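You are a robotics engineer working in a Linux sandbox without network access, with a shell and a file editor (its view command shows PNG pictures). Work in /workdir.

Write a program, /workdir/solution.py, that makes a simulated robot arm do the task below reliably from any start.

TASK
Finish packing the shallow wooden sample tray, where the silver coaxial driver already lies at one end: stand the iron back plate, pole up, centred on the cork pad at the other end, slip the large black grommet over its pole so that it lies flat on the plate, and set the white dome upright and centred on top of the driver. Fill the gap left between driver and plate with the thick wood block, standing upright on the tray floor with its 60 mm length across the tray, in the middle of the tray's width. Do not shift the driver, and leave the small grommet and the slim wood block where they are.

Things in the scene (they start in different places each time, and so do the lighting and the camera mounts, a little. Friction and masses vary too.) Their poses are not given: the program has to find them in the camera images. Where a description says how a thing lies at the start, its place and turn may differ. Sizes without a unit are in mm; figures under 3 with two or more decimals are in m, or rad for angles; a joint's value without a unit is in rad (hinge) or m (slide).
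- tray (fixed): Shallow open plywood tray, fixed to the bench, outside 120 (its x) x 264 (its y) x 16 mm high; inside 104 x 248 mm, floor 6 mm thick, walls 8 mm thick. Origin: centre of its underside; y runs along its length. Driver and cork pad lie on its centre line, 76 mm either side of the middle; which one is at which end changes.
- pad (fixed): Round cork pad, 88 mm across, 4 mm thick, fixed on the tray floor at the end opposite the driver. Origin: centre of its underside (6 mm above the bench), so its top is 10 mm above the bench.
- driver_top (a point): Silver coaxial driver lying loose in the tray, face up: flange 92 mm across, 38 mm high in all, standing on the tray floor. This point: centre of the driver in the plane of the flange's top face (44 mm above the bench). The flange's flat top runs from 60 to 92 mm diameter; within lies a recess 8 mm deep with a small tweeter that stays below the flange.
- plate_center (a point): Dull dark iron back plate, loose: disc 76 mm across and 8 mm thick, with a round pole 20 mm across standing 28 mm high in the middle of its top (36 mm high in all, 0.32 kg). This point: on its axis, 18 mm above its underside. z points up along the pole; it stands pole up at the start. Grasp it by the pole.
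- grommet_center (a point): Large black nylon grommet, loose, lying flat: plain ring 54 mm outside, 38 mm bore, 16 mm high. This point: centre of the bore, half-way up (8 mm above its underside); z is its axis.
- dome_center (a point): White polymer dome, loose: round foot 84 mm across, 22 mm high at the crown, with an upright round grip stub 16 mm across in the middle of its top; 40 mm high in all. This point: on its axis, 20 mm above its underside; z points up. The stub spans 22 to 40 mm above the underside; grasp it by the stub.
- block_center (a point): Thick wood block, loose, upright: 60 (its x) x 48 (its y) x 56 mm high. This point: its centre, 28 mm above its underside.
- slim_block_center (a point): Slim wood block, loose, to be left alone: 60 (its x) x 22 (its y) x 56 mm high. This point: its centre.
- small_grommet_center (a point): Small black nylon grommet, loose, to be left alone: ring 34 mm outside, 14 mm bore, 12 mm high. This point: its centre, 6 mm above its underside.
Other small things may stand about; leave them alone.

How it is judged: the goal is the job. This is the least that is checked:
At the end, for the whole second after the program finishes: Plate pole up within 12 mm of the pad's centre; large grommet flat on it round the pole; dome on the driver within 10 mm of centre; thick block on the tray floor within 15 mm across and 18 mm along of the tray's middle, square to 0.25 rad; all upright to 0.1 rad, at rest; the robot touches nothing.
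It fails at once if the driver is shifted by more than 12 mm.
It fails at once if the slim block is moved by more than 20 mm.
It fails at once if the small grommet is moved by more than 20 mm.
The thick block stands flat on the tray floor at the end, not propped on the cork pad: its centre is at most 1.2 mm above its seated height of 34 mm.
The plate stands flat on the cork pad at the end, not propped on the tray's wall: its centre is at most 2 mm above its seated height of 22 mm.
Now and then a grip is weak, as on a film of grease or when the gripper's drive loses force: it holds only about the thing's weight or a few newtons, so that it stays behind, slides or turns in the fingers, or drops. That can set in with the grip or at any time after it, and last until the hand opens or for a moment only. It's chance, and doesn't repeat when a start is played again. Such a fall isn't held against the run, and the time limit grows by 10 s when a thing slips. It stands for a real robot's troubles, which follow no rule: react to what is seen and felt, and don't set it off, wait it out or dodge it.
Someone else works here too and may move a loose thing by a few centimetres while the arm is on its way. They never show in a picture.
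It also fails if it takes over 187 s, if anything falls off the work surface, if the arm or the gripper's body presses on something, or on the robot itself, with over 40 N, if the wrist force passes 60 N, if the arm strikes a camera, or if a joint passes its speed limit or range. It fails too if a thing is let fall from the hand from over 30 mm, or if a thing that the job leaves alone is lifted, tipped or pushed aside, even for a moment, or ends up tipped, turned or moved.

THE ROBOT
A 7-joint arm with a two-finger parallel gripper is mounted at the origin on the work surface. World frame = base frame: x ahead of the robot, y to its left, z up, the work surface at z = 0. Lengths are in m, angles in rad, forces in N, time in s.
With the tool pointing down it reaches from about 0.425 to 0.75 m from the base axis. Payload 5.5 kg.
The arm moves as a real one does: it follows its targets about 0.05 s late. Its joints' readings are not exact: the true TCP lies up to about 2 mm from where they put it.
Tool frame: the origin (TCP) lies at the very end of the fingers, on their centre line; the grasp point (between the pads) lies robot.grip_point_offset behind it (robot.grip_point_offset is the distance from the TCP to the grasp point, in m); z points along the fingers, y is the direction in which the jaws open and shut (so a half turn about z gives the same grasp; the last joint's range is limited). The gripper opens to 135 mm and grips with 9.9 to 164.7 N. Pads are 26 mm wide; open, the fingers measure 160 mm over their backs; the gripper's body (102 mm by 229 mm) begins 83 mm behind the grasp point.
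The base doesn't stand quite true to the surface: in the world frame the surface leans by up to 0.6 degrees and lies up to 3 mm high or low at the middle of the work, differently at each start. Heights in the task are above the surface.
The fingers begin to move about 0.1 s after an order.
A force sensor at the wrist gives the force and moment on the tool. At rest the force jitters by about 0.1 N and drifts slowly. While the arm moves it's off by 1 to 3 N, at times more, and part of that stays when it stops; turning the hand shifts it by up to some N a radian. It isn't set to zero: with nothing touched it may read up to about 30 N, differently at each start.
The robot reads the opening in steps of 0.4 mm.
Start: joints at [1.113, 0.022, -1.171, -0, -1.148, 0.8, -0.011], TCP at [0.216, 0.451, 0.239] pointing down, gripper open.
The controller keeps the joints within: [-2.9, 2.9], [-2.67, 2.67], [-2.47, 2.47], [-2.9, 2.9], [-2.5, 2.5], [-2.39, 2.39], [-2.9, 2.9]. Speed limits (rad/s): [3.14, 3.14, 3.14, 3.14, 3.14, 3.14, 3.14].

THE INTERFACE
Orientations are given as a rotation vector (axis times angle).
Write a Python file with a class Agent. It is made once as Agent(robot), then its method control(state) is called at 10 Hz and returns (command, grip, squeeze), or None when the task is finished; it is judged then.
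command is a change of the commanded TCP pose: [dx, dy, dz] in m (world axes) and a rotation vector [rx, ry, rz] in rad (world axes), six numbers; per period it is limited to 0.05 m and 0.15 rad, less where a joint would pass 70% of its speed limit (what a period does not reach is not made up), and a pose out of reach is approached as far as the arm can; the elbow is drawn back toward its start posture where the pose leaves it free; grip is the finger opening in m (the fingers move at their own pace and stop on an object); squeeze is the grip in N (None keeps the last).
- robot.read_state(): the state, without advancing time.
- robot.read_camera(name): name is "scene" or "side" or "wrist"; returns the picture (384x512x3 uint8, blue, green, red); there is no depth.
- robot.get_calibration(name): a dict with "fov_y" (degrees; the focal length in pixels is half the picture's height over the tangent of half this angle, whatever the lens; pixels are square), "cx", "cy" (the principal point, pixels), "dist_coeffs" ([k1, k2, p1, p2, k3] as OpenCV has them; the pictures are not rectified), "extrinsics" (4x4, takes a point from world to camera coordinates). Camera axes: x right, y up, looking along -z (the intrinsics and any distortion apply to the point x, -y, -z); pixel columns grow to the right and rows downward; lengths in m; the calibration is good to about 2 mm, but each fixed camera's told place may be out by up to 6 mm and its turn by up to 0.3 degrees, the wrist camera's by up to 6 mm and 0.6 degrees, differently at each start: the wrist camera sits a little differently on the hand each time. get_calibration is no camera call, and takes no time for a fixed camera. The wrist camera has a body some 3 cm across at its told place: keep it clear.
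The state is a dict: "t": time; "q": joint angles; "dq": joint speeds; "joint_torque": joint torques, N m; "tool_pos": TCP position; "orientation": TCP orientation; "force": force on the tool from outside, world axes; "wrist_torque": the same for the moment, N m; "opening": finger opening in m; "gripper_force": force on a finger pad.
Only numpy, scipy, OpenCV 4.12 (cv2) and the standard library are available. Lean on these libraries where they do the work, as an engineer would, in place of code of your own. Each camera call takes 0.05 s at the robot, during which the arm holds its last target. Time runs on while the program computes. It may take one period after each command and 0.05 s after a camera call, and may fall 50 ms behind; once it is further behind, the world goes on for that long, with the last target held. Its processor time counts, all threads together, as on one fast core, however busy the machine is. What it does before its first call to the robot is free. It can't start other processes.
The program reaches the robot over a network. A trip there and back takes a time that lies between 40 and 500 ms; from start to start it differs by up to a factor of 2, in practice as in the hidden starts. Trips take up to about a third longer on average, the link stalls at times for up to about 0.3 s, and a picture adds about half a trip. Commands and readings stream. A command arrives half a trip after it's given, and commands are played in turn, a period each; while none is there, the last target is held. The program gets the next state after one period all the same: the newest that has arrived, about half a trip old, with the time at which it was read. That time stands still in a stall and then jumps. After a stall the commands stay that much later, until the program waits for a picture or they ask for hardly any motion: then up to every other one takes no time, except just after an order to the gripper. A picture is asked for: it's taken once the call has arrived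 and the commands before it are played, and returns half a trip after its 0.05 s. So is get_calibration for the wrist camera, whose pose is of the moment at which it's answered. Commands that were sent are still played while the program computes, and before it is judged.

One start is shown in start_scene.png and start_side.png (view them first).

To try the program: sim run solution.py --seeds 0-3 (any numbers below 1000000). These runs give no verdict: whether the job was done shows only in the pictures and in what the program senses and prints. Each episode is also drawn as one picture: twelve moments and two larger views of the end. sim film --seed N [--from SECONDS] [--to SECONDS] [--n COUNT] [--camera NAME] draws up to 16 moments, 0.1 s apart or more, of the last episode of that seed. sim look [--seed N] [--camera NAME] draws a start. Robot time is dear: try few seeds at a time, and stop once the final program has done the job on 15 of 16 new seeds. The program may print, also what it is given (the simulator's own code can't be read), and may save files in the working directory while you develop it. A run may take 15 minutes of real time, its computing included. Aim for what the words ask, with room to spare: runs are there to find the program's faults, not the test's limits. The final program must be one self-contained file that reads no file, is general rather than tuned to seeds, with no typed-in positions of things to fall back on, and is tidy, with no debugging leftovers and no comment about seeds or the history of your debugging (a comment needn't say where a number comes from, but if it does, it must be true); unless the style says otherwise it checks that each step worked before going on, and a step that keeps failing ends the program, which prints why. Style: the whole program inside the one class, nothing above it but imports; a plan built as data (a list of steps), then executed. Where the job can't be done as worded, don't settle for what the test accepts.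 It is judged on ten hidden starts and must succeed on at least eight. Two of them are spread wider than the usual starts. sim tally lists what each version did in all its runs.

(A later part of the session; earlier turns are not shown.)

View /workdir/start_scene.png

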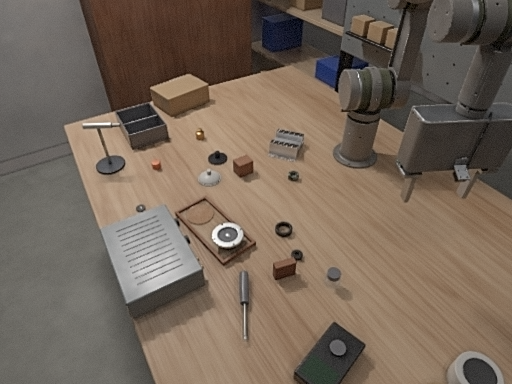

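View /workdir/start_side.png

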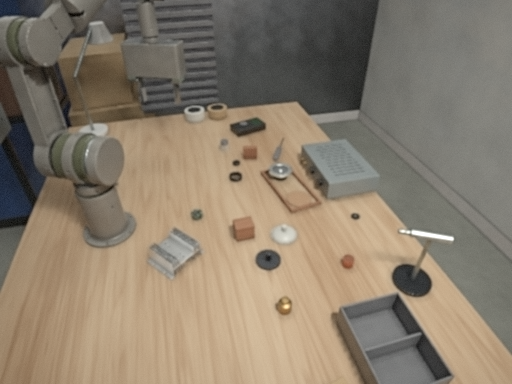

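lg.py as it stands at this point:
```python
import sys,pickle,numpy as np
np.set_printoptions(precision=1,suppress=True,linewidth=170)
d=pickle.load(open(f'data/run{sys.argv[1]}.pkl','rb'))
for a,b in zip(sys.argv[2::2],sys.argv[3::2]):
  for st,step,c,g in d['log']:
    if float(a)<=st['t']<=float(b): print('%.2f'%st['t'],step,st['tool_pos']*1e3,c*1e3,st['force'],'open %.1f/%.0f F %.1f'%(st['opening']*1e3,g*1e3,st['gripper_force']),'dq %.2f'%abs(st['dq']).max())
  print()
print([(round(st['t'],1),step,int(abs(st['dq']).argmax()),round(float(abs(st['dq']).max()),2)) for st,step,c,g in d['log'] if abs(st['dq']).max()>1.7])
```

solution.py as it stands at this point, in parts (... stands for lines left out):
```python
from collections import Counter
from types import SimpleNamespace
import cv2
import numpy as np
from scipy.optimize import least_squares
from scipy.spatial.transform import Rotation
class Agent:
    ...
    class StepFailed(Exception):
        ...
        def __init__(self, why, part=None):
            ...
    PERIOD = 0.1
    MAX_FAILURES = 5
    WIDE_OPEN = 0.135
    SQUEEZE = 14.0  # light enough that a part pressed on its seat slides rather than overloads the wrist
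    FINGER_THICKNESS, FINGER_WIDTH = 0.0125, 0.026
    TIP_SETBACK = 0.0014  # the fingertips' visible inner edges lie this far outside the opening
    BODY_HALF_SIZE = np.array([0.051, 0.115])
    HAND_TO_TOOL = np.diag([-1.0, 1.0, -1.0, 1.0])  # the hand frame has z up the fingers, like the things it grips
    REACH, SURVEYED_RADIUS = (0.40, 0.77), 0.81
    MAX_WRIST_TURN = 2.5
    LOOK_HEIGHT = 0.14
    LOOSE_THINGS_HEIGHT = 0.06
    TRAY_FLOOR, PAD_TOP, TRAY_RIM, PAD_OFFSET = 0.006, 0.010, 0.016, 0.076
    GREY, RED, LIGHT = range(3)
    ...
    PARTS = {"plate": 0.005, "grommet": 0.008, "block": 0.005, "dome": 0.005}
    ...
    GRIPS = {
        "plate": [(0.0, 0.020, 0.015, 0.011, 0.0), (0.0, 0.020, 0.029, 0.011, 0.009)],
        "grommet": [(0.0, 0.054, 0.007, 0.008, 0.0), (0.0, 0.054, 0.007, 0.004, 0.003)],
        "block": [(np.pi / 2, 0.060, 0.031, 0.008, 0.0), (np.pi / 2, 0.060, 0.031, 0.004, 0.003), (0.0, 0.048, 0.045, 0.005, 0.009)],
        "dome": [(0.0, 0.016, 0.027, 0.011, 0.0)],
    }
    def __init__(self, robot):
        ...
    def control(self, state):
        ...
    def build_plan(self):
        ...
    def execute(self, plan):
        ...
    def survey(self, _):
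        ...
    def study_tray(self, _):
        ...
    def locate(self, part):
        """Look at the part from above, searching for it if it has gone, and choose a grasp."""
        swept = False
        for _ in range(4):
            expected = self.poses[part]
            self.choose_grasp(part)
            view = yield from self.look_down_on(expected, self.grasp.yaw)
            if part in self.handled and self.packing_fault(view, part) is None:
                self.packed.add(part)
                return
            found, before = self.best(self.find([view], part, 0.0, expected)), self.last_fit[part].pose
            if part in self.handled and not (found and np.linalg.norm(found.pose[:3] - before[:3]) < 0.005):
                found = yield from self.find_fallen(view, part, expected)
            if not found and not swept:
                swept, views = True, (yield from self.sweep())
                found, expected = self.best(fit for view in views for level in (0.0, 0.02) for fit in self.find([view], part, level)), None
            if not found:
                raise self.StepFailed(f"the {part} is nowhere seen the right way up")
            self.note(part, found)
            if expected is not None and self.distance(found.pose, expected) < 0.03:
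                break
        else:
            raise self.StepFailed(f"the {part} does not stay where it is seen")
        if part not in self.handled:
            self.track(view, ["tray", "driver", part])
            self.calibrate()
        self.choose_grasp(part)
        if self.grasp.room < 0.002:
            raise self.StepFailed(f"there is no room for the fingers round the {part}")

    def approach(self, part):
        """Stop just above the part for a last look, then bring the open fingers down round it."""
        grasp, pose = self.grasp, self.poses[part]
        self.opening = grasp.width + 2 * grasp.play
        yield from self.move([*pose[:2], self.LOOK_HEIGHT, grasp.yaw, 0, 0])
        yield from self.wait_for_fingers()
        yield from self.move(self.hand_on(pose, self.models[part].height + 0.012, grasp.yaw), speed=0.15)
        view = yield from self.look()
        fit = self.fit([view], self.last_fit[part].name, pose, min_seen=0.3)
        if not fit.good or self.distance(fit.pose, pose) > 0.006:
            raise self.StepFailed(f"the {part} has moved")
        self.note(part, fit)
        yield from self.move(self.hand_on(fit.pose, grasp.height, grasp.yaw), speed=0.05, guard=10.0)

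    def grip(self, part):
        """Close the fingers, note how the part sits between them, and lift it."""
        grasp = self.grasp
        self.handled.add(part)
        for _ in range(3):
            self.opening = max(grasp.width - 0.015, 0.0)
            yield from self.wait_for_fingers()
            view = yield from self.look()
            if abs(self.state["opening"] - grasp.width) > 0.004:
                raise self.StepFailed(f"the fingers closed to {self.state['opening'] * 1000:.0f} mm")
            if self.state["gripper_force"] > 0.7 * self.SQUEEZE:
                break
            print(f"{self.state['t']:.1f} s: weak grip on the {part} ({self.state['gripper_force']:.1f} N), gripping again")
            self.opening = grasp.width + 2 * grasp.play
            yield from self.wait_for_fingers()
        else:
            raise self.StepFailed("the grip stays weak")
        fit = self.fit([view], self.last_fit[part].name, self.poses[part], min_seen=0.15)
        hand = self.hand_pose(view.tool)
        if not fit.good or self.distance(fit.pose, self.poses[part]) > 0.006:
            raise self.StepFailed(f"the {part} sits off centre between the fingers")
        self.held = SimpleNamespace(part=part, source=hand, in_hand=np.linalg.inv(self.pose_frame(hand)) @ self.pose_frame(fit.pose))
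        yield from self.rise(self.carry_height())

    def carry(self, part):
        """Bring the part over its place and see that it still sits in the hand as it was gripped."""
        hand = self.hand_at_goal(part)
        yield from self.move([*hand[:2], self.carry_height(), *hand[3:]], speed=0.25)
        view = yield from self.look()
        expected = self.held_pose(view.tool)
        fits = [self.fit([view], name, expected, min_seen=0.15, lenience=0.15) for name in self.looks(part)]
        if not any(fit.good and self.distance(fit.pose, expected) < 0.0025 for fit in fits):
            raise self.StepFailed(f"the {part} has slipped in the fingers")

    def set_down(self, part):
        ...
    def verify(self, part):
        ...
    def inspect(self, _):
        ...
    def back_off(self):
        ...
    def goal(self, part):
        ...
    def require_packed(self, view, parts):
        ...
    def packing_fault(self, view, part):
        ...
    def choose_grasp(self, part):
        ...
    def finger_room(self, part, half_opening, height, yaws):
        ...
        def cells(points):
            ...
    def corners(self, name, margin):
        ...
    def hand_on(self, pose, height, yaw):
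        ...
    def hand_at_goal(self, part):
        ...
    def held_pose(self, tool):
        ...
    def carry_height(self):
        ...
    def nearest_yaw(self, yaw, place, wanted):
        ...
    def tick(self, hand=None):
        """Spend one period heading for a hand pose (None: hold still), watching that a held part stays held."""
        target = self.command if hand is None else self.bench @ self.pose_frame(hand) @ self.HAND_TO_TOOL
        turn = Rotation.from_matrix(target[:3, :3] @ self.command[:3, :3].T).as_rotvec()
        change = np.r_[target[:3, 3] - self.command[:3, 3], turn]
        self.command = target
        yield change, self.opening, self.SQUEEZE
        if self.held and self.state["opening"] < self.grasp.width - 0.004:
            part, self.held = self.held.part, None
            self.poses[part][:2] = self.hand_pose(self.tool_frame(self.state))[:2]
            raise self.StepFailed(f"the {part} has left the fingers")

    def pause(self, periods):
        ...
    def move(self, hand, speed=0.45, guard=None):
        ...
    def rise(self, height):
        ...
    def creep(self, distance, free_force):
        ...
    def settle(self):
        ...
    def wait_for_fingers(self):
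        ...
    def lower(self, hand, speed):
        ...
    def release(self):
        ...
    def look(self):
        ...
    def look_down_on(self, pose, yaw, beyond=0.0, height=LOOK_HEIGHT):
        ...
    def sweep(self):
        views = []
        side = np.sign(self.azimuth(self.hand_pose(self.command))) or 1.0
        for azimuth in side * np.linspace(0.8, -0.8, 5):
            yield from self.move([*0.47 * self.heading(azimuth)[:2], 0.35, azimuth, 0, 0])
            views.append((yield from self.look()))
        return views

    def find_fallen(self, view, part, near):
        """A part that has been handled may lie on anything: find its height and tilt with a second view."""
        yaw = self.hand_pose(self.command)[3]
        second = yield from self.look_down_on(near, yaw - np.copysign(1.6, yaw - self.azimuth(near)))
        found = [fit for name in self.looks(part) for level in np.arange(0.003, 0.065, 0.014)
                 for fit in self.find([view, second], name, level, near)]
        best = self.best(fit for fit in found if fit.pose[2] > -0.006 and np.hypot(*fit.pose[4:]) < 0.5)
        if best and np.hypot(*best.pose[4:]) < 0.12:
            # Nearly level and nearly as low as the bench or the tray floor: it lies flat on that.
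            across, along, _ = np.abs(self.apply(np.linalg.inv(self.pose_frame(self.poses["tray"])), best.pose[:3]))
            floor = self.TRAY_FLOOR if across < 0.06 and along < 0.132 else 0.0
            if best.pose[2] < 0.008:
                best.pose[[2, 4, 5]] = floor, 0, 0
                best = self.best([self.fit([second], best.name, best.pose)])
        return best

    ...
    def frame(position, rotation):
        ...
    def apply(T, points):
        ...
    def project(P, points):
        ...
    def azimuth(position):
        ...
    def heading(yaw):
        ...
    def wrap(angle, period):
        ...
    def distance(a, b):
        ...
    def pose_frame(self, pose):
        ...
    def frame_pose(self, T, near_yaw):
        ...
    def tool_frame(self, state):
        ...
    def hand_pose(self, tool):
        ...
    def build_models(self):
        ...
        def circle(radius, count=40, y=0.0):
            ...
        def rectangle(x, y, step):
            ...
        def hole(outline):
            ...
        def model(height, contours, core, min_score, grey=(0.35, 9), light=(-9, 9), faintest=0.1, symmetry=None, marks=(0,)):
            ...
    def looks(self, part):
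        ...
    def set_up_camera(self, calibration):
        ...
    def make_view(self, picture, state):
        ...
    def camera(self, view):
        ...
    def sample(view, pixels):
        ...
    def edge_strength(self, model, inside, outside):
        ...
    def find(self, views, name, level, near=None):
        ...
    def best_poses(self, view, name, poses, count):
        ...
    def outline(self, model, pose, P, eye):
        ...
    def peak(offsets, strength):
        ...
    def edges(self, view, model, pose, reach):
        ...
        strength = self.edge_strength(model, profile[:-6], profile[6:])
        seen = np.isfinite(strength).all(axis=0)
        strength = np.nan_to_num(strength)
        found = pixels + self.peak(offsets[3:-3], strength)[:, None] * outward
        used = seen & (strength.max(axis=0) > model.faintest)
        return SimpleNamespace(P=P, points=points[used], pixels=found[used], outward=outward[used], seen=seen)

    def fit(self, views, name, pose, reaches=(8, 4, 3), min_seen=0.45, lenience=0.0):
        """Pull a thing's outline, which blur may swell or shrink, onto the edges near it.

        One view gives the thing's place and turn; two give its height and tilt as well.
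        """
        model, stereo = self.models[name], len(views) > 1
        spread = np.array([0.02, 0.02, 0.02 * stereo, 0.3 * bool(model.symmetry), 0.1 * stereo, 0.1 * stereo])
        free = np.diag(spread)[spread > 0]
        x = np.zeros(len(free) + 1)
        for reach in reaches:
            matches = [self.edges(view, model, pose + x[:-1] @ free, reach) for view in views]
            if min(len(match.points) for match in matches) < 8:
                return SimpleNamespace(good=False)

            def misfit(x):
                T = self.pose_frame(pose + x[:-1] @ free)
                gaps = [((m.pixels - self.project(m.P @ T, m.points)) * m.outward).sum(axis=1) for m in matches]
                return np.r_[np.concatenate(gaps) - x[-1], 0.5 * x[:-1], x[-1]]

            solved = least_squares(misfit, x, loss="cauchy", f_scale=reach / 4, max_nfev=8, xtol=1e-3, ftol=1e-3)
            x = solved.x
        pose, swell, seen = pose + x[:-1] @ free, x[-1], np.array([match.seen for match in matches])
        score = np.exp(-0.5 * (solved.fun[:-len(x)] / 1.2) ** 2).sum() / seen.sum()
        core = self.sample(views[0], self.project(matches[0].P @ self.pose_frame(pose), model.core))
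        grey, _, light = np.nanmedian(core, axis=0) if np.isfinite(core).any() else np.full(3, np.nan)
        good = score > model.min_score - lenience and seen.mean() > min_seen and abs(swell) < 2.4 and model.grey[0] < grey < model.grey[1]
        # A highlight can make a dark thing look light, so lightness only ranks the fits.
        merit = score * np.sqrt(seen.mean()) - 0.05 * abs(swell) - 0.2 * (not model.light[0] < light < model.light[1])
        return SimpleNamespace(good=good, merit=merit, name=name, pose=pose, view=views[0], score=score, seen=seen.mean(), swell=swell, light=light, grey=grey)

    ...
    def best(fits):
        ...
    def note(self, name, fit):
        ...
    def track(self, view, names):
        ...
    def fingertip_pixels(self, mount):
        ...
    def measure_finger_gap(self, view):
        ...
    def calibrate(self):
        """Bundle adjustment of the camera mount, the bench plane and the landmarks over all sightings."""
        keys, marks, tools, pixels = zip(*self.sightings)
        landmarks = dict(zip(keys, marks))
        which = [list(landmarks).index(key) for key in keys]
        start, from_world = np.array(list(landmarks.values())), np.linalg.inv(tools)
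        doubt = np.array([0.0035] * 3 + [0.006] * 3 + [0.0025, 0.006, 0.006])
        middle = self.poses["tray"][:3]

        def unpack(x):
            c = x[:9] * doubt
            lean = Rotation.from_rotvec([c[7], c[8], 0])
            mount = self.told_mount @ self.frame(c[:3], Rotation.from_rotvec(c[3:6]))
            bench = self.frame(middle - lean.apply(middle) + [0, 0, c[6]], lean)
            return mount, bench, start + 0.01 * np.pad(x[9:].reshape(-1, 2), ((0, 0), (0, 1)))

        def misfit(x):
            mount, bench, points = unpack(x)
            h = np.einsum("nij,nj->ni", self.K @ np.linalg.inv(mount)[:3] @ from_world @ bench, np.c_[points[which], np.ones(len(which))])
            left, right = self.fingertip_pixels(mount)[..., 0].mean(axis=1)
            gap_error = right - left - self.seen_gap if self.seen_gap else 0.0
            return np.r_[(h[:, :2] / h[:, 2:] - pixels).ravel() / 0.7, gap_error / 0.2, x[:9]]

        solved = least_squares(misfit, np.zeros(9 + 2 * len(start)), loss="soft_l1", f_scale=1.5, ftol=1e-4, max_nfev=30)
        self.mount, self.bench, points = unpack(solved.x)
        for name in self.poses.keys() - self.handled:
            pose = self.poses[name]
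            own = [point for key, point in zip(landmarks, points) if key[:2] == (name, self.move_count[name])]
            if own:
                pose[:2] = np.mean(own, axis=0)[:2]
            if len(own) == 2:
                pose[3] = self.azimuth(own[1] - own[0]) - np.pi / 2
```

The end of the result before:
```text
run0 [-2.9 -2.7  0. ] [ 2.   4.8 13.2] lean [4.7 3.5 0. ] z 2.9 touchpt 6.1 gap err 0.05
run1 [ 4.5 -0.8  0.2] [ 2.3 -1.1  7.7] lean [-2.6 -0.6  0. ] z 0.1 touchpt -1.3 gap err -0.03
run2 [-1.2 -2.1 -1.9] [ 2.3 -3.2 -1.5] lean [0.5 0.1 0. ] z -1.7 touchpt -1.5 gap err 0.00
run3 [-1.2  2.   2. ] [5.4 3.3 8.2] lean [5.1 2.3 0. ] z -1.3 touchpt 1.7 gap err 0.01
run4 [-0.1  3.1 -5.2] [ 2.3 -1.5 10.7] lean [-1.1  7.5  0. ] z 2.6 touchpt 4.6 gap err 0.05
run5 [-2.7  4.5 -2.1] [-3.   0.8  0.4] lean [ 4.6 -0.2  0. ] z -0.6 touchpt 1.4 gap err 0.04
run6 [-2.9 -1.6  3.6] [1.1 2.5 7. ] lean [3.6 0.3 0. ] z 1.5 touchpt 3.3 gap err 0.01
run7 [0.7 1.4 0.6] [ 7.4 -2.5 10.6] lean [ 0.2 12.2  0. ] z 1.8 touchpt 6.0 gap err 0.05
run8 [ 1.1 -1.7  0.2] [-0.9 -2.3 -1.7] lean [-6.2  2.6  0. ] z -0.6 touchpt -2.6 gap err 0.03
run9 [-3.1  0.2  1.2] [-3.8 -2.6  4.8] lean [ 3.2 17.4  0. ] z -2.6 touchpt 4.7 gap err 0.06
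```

```bash
cd /workdir; sed -i 's/\[0.0025, 0.006, 0.006\])/[0.003, 0.006, 0.008])/' solution.py
cat > drop.py <<'E'

_Dev = Agent
class Agent(_Dev):
    def __init__(s, robot):
        super().__init__(robot); s.todo = dict(DROPS); s.loose = 0
    def control(s, st):
        r = super().control(st)
        if r and s.held and s.held.part in s.todo and s.step.startswith('carry'):
            if s.distance(s.command[:3, 3], s.goal(s.held.part)) < s.todo[s.held.part]:
                print('   FORCED DROP', s.held.part, round(st['t'], 1)); del s.todo[s.held.part]; s.loose = 3
        if r and s.loose:
            s.loose -= 1; r = (r[0], s.grasp.width + 0.012, r[2])
        return r
    def find_fallen(s, *a):
        f = yield from super().find_fallen(*a)
        print('   fallen', f and (f.name, (f.pose[:3] - s.goal(a[1])[:3] * [1, 1, 0]) * 1e3, np.degrees(f.pose[3:]), round(f.score, 2)))
        return f
E
cat > god.sh <<'E'
#!/bin/bash
cd /workdir; (cat solution.py hooks.py drop.py; echo "DROPS=$2") > devdrop.py; sim run devdrop.py --seeds $1 > last.log 2>&1
awk '/^seed [0-9]+: /{s=$2; sub(":","",s)} /^ +id /{system("mv data/r"$2".pkl data/run"s".pkl")}' last.log; grep -v -E "^ +id |printed:" last.log; cat last.log >> all.log
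E
chmod +x god.sh; ./god.sh 10 "dict(plate=0.07,dome=0.1)"
```

```text
seed 10: ran (173.88 s, 2.33 s of it while the program computed)
  peaks (forces smoothed over 0.04 s; joint_speed as a share of its limit): {'wrist_N': 17.65, 'joint_speed': 0.46}
     mount [ 3.3 -0.5 -3.7] [3.1 2.5 8.5] lean [0.3 3.6 0. ] n 26
    17.8 locate plate
       grasp w 20 room 38 relyaw 0.00 inhand [ -0.4  -0.2 -15.4] open 19.6 F 14.0
       FORCED DROP plate 26.9
    28.3 s: carry (plate) failed: the plate has slipped in the fingers
    28.4 s: while putting it back: the plate has left the fingers
    29.7 locate plate
       fallen ('plate', array([-29.1,  33.4,  20.5]), array([0. , 0.3, 0.5]), np.float64(0.97))
       fallen ('plate', array([-29.6,  34.1,  23.4]), array([ 0. , -0.5, -0.3]), np.float64(0.87))
       grasp w 20 room 87 relyaw 0.00 inhand [  0.1  -0.  -15.5] open 19.6 F 14.0
    47.3 s: carry (plate) failed: the plate has slipped in the fingers
       touch z -0.1 lowest -0.3 Fmax 17.3
    56.2 locate plate
       fallen ('plate', array([-28.4,  33.8,  19.8]), array([ 0. , -0.2, -0.7]), np.float64(0.98))
       grasp w 20 room 85 relyaw 0.00 inhand [ -0.3   0.2 -15.5] open 19.6 F 14.0
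    68.6 s: carry (plate) failed: the plate has slipped in the fingers
       touch z None lowest 6.8 Fmax -1.0
    75.3 locate plate
       fallen ('plate', array([-27.6,  34.2,  19.7]), array([ 0. , -0.2, -0.4]), np.float64(0.98))
       grasp w 20 room 85 relyaw -0.00 inhand [ -0.5   0.1 -15.6] open 19.6 F 14.0
       touch z 3.4 lowest 3.2 Fmax 14.9
       plate err [1.7 0.2 0. ] 0.000
    95.3 locate grommet
       grasp w 54 room 89 relyaw 0.00 inhand [-0.3  0.2 -7.3] open 54.3 F 14.0
       touch z -0.2 lowest -0.5 Fmax 17.3
       grommet err [-2.2  1.   0. ] 0.000
    114.0 locate block
       grasp w 48 room 42 relyaw -0.36 inhand [  2.4   0.4 -45.3] open 47.9 F 14.0
       touch z -1.4 lowest -1.6 Fmax 14.4
       block err [-0.4  0.6  0. ] -0.008
    134.5 locate dome
    142.0 s: weak grip on the dome (1.4 N), gripping again
       grasp w 16 room 69 relyaw 0.00 inhand [  0.3   0.3 -27.9] open 15.5 F 14.0
       FORCED DROP dome 145.8
    146.7 s: carry (dome) failed: the dome has left the fingers
    147.7 locate dome
       fallen ('dome', array([   7. , -105.9,    0. ]), array([0., 0., 0.]), np.float64(0.99))
       grasp w 16 room 27 relyaw -0.00 inhand [  0.2   0.4 -27.4] open 15.5 F 14.0
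       touch z 0.4 lowest -0.3 Fmax 16.9
       dome err [-1.   1.1  0. ] 0.000
    170.7 inspect job
       plate err [1.4 0.5 0. ] 0.000
       grommet err [-0.1  1.2  0. ] 0.000
       block err [-1.5  0.8  0. ] -0.006
       dome err [-1.1  0.5  0. ] 0.000
    Tray packed and checked after 172.1 s.
seed 10 drawn, picture: /workdir/pics/film_23_10.png
1 run
```

```bash
cd /workdir; python3 show.py 10 "range(11,31)"; python3 lg.py 10 44 47.5 66 68.8 | awk 'NR%3==0' | cut -c1-130
```

View /workdir/m0.png

```text
44.23 grip plate [580.1  33.8  38.4] [579.9  32.9  37.9] [ 2.8 13.   8.6] open 19.6/5 F 14.0 dq 0.00
44.46 grip plate [580.1  33.8  38.4] [579.9  32.9  37.9] [ 2.8 13.2  8.4] open 19.6/5 F 14.0 dq 0.00
44.82 grip plate [580.1  33.8  38.4] [579.9  32.9  37.9] [ 2.9 13.5  8.5] open 19.6/5 F 14.0 dq 0.00
45.62 grip plate [580.5  33.1  38.4] [580.   32.9  63.7] [ 2.9 13.4  5.2] open 19.6/5 F 14.0 dq 0.00
45.98 grip plate [578.8  33.   57. ] [580.1  32.9  89.5] [ 2.5 13.6  5.2] open 19.6/5 F 14.0 dq 0.23
46.24 carry plate [580.3  33.1  85.7] [596.   16.5  89.4] [ 2.1 12.8  6.7] open 19.6/5 F 14.0 dq 0.10
46.53 carry plate [587.7  23.6  93.8] [611.5  -0.7  89.4] [ 1.4 13.9  5.1] open 19.6/5 F 14.0 dq 0.23
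47.38 carry plate [611.7  -1.   90. ] [609.3   1.9  89.4] [ 2.7 13.4  4.6] open 19.6/5 F 14.0 dq 0.00
66.14 grip plate [583.   34.   34.8] [582.8  33.3  34.3] [ 2.8 13.2  8.6] open 19.6/5 F 14.0 dq 0.00
66.97 grip plate [583.4  33.8  34.8] [582.9  33.3  61.9] [ 2.9 13.6  6. ] open 19.6/5 F 14.0 dq 0.01
67.26 grip plate [582.   33.3  47.7] [583.   33.2  89.5] [ 2.4 13.   3.8] open 19.6/5 F 14.0 dq 0.23
67.55 carry plate [583.8  33.4  86.9] [597.7  16.7  89.4] [ 2.5 13.5  6.4] open 19.6/5 F 14.0 dq 0.09
67.83 carry plate [588.9  24.3  93.7] [611.9  -0.7  89.4] [ 1.4 13.8  5.6] open 19.2/5 F 14.0 dq 0.18
68.67 carry plate [612.1  -1.   90. ] [609.9   2.   89.4] [ 2.6 13.5  5.2] open 19.2/5 F 14.0 dq 0.00
[]
```

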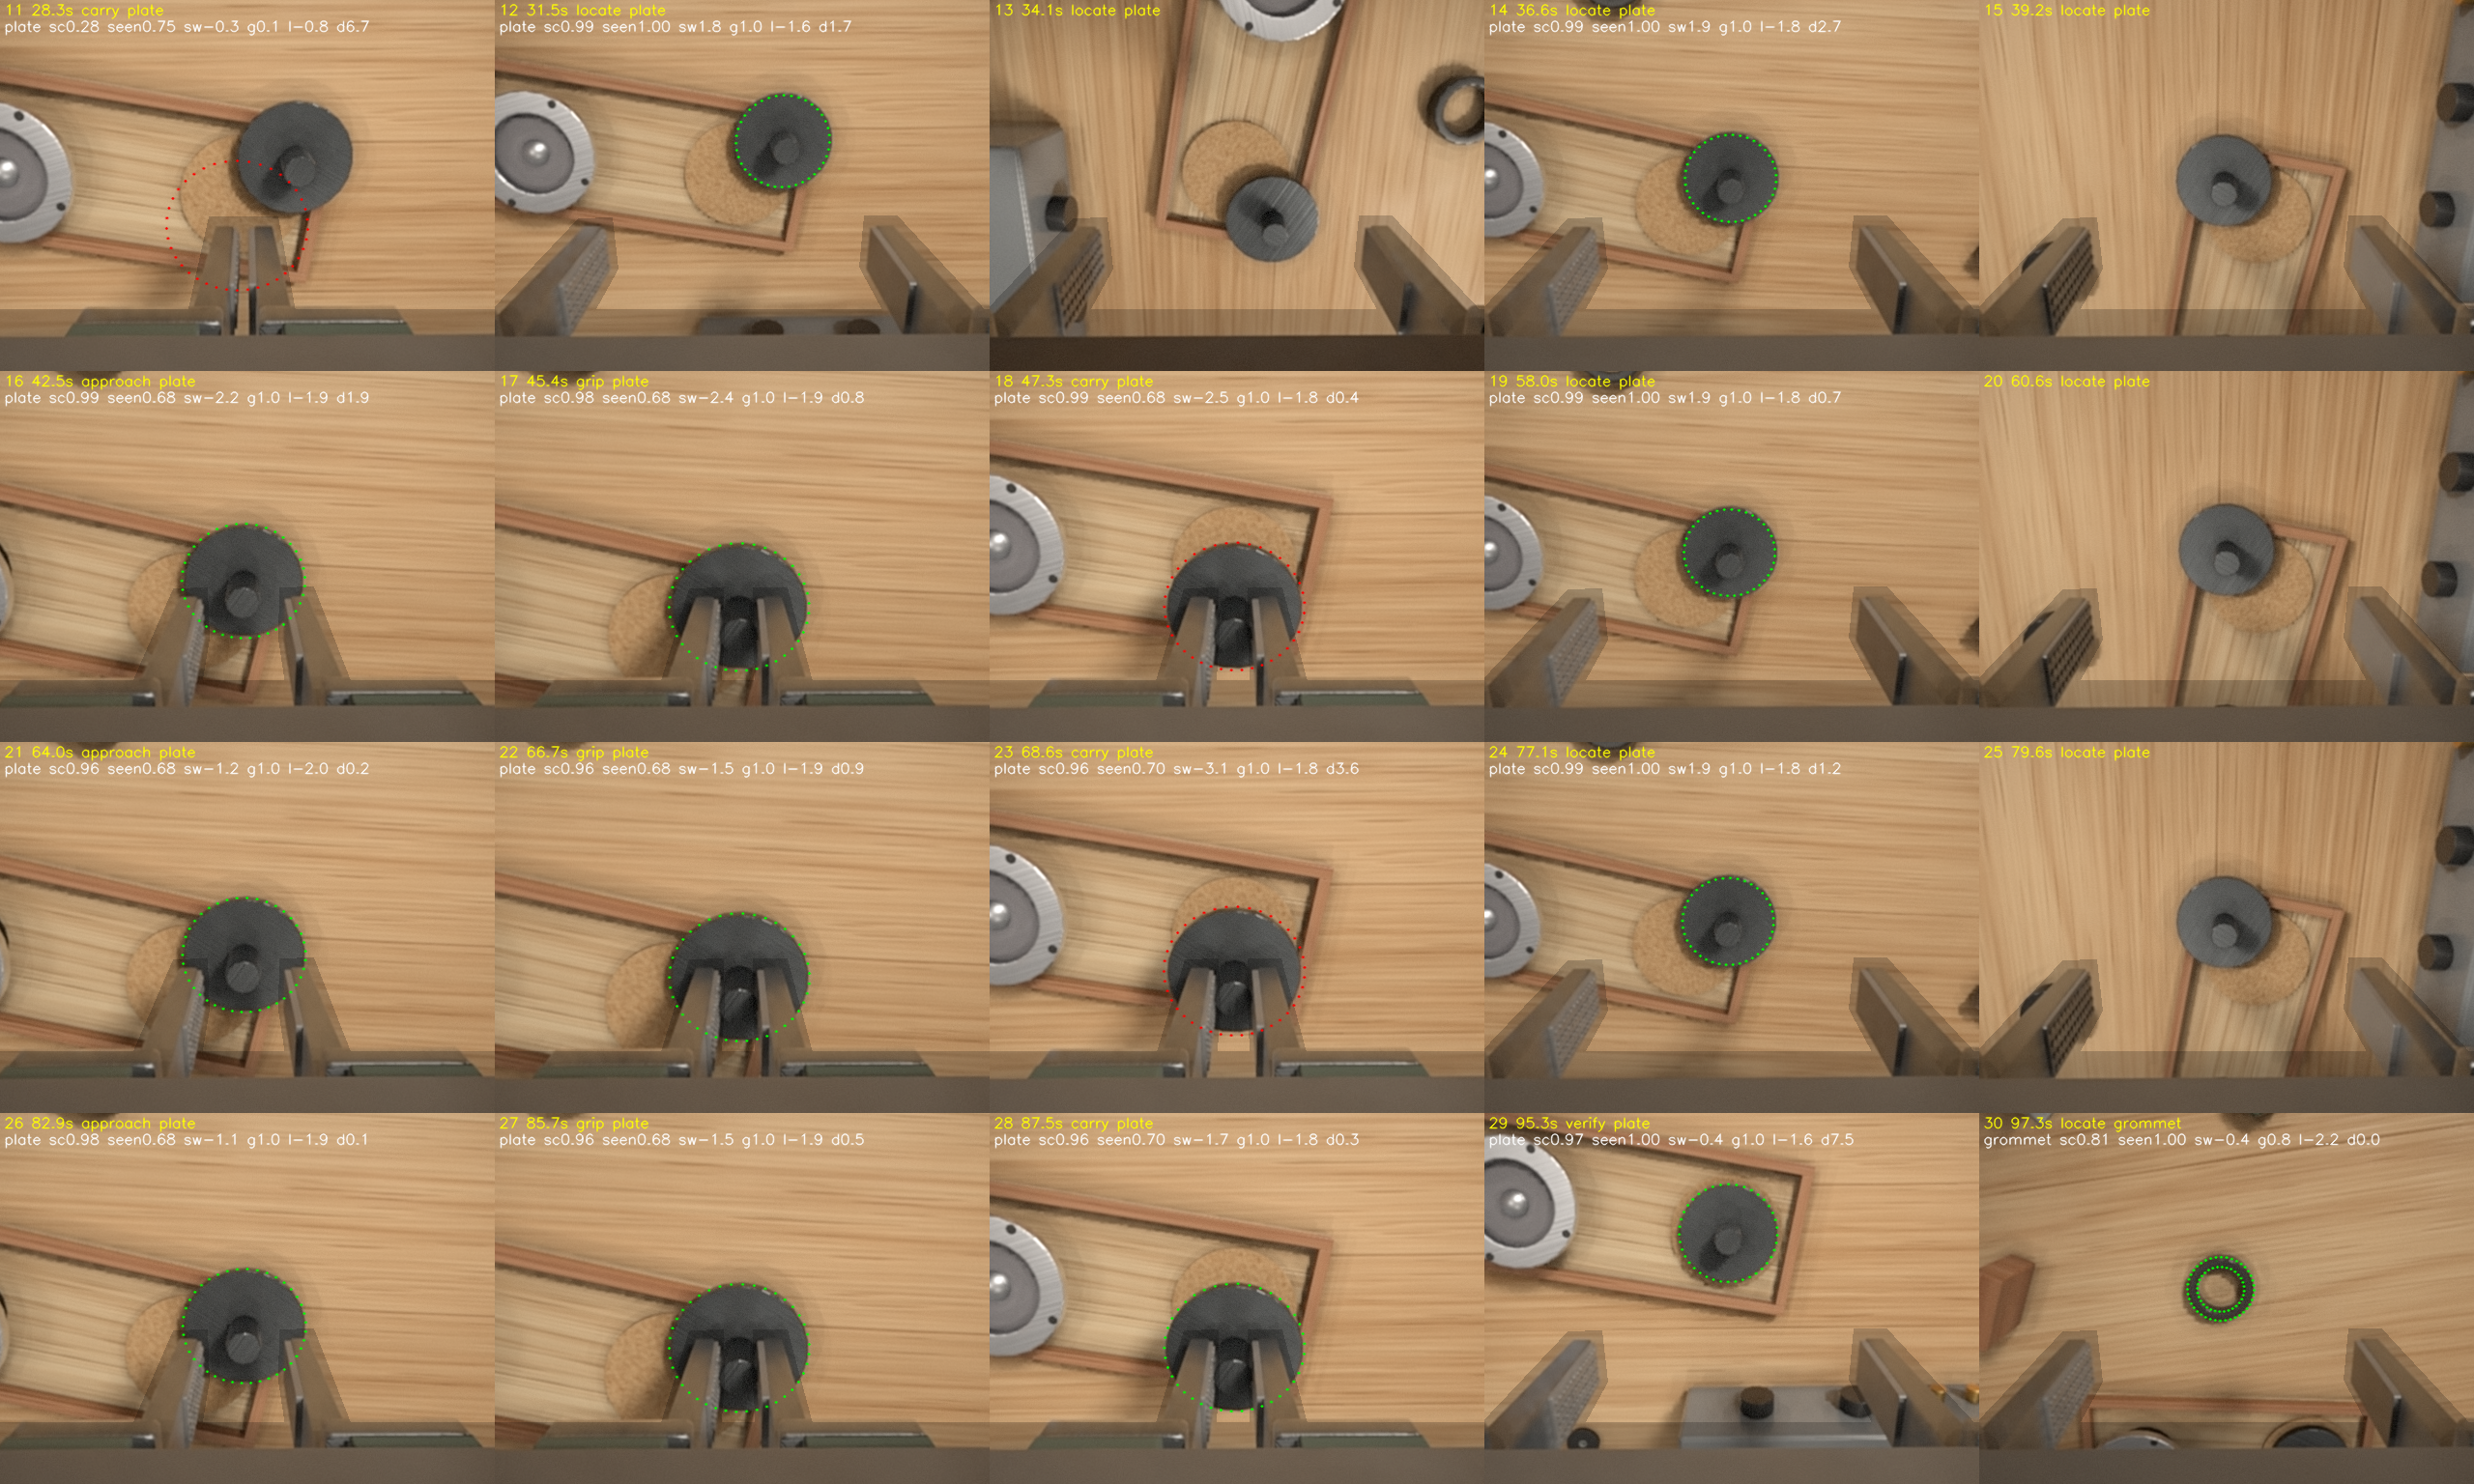

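```bash
cd /workdir; python3 - <<'E'
s=open('solution.py').read()
def rep(a,b):
    global s
    assert s.count(a)==1,(s.count(a),a)
    s=s.replace(a,b)
def between(a,b,new):
    global s
    i=s.index(a); j=s.index(b,i); s=s[:i]+new+s[j:]
rep('''        second = yield from self.look_down_on(near, yaw - np.copysign(1.6, yaw - self.azimuth(near)))
''','''        sides = [near[:3] + side * 0.11 * self.heading(yaw + np.pi / 2) for side in (-1, 1)]
        aside = min(sides, key=lambda spot: abs(np.hypot(*spot[:2]) - np.mean(self.REACH)) + self.distance(spot, hint))
        second = yield from self.look_down_on(aside, yaw, beyond=0.03)
''')
rep('''    def find_fallen(self, view, part, near):
        """A part that has been handled may lie on anything: find its height and tilt with a second view."""
''','''    def find_fallen(self, view, part, near, hint):
        """A part that has been handled may lie on anything: find its height and tilt with a second view from one side."""
''')
rep('self.find_fallen(view, part, expected)','self.find_fallen(view, part, expected, found.pose if found else expected)')
rep('self.distance(found.pose, expected) < 0.03','self.distance(found.pose, expected) < 0.06')
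rep('pose, min_seen=0.3)','pose, min_seen=0.3, lenient=True)')
rep('self.poses[part], min_seen=0.15)','self.poses[part], min_seen=0.15, lenient=True)')
rep('lenience=0.15)','lenient=True)')
rep('lenience=0.0):','lenient=False):')
rep('''        good = score > model.min_score - lenience and seen.mean() > min_seen and abs(swell) < 2.4 and model.grey[0] < grey < model.grey[1]
''','''        shaped = score > model.min_score - 0.15 * lenient and abs(swell) < 2.4 + 1.5 * lenient
        good = shaped and seen.mean() > min_seen and model.grey[0] < grey < model.grey[1]
''')
rep('''two give its height and tilt as well.
''','''two give its height and tilt as well.
        Lenient fits are for close views of a thing already identified.
''')
rep('''        yield change, self.opening, self.SQUEEZE
''','''        yield change, self.opening, self.SQUEEZE
        self.check_hold()

    def check_hold(self):
''')
rep('''robot.read_state()
            yield from self.settle()''','''robot.read_state()
            self.check_hold()
            yield from self.settle()''')
open('solution.py','w').write(s)
E
./god.sh 11-12 "dict(grommet=0.045,block=0.075)"
```

```text
seed 11: ran (114.49 s, 4.16 s of it while the program computed)
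  peaks (forces smoothed over 0.04 s; joint_speed as a share of its limit): {'wrist_N': 13.99, 'joint_speed': 0.42}
     mount [-1.1 -2.8 -3.8] [ 1.6 -9.3  3.6] lean [2.7 1.6 0. ] n 28
    16.8 locate plate
       grasp w 20 room 51 relyaw 0.00 inhand [ -0.7  -0.9 -15.4] open 19.6 F 14.0
       touch z 1.8 lowest 1.5 Fmax 16.6
       plate err [ 0.8 -0.5  0. ] 0.000
    34.5 locate grommet
       grasp w 54 room 25 relyaw 0.00 inhand [ 0.3 -0.4 -7.4] open 53.9 F 14.0
       FORCED DROP grommet 43.7
    44.7 s: carry (grommet) failed: the grommet has left the fingers
    46.0 locate grommet
       fallen None
    58.1 s: locate (grommet) failed: the grommet is nowhere seen the right way up
    58.1 locate grommet
       fallen None
    71.8 s: locate (grommet) failed: the grommet is nowhere seen the right way up
    71.8 locate grommet
       fallen None
    85.5 s: locate (grommet) failed: the grommet is nowhere seen the right way up
    85.5 locate grommet
       fallen None
    99.2 s: locate (grommet) failed: the grommet is nowhere seen the right way up
    99.2 locate grommet
       fallen None
    112.8 s: locate (grommet) failed: the grommet is nowhere seen the right way up
    Giving up: grommet failed 6 times, last because the grommet is nowhere seen the right way up.
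seed 12: ran (130.4 s, 2.63 s of it while the program computed)
  peaks (forces smoothed over 0.04 s; joint_speed as a share of its limit): {'wrist_N': 19.78, 'joint_speed': 0.51}
     mount [-2.2  3.3  3.5] [5.8 6.3 6. ] lean [-0.2 27.   0. ] n 22
    18.5 locate plate
       grasp w 20 room 86 relyaw 0.00 inhand [  0.2  -0.9 -15.3] open 19.6 F 14.0
       touch z -0.1 lowest -0.5 Fmax 15.3
       plate err [-1.1 -0.4  0. ] 0.000
    40.1 locate grommet
       grasp w 54 room 91 relyaw -0.00 inhand [-0.  -0.7 -7.4] open 53.5 F 14.0
       FORCED DROP grommet 50.4
    51.7 s: carry (grommet) failed: the grommet has left the fingers
    53.1 locate grommet
       fallen ('grommet', array([  1.8, -47. ,  18.6]), array([ 0. ,  0.9, 17.9]), np.float64(0.82))
       grasp w 54 room 13 relyaw 1.60 inhand [ 0.2 -0.6 -6.9] open 52.8 F 14.0
       touch z 5.0 lowest 4.5 Fmax 12.6
       grommet err [-0.1 -0.3  0. ] 0.000
    73.5 locate block
       grasp w 60 room 111 relyaw -1.31 inhand [  3.1   0.4 -30.7] open 59.9 F 14.0
       FORCED DROP block 83.7
    85.2 s: carry (block) failed: the block has left the fingers
    86.5 locate block
       fallen ('block', array([-18.5,   4. ,   7.4]), array([6.7, 0.1, 9.2]), np.float64(0.76))
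       grasp w 60 room 24 relyaw -1.42 inhand [  0.8  -0.4 -31.3] open 60.3 F 13.9
       touch z None lowest 5.4 Fmax -1.0
       block err [0.3 3.7 0. ] -0.002
    104.6 locate dome
       grasp w 16 room 107 relyaw -0.00 inhand [ -0.5  -0.4 -27.3] open 15.5 F 14.0
       touch z None lowest 5.0 Fmax 1.2
       dome err [-1.4 -0.2  0. ] 0.000
    121.7 inspect job
    123.4 s: inspect (block) failed: the block is 6 mm from its place
    123.4 locate block
    126.1 inspect job
       plate err [-1.6  0.2  0. ] 0.000
       grommet err [4.3 5.9 0. ] 0.000
       block err [1.2 3.  0. ] -0.004
       dome err [-1.2 -3.2  0. ] 0.000
    Tray packed and checked after 128.7 s.
seed 11 drawn, picture: /workdir/pics/film_25_11.png
seed 12 drawn, picture: /workdir/pics/film_25_12.png
2 run
```

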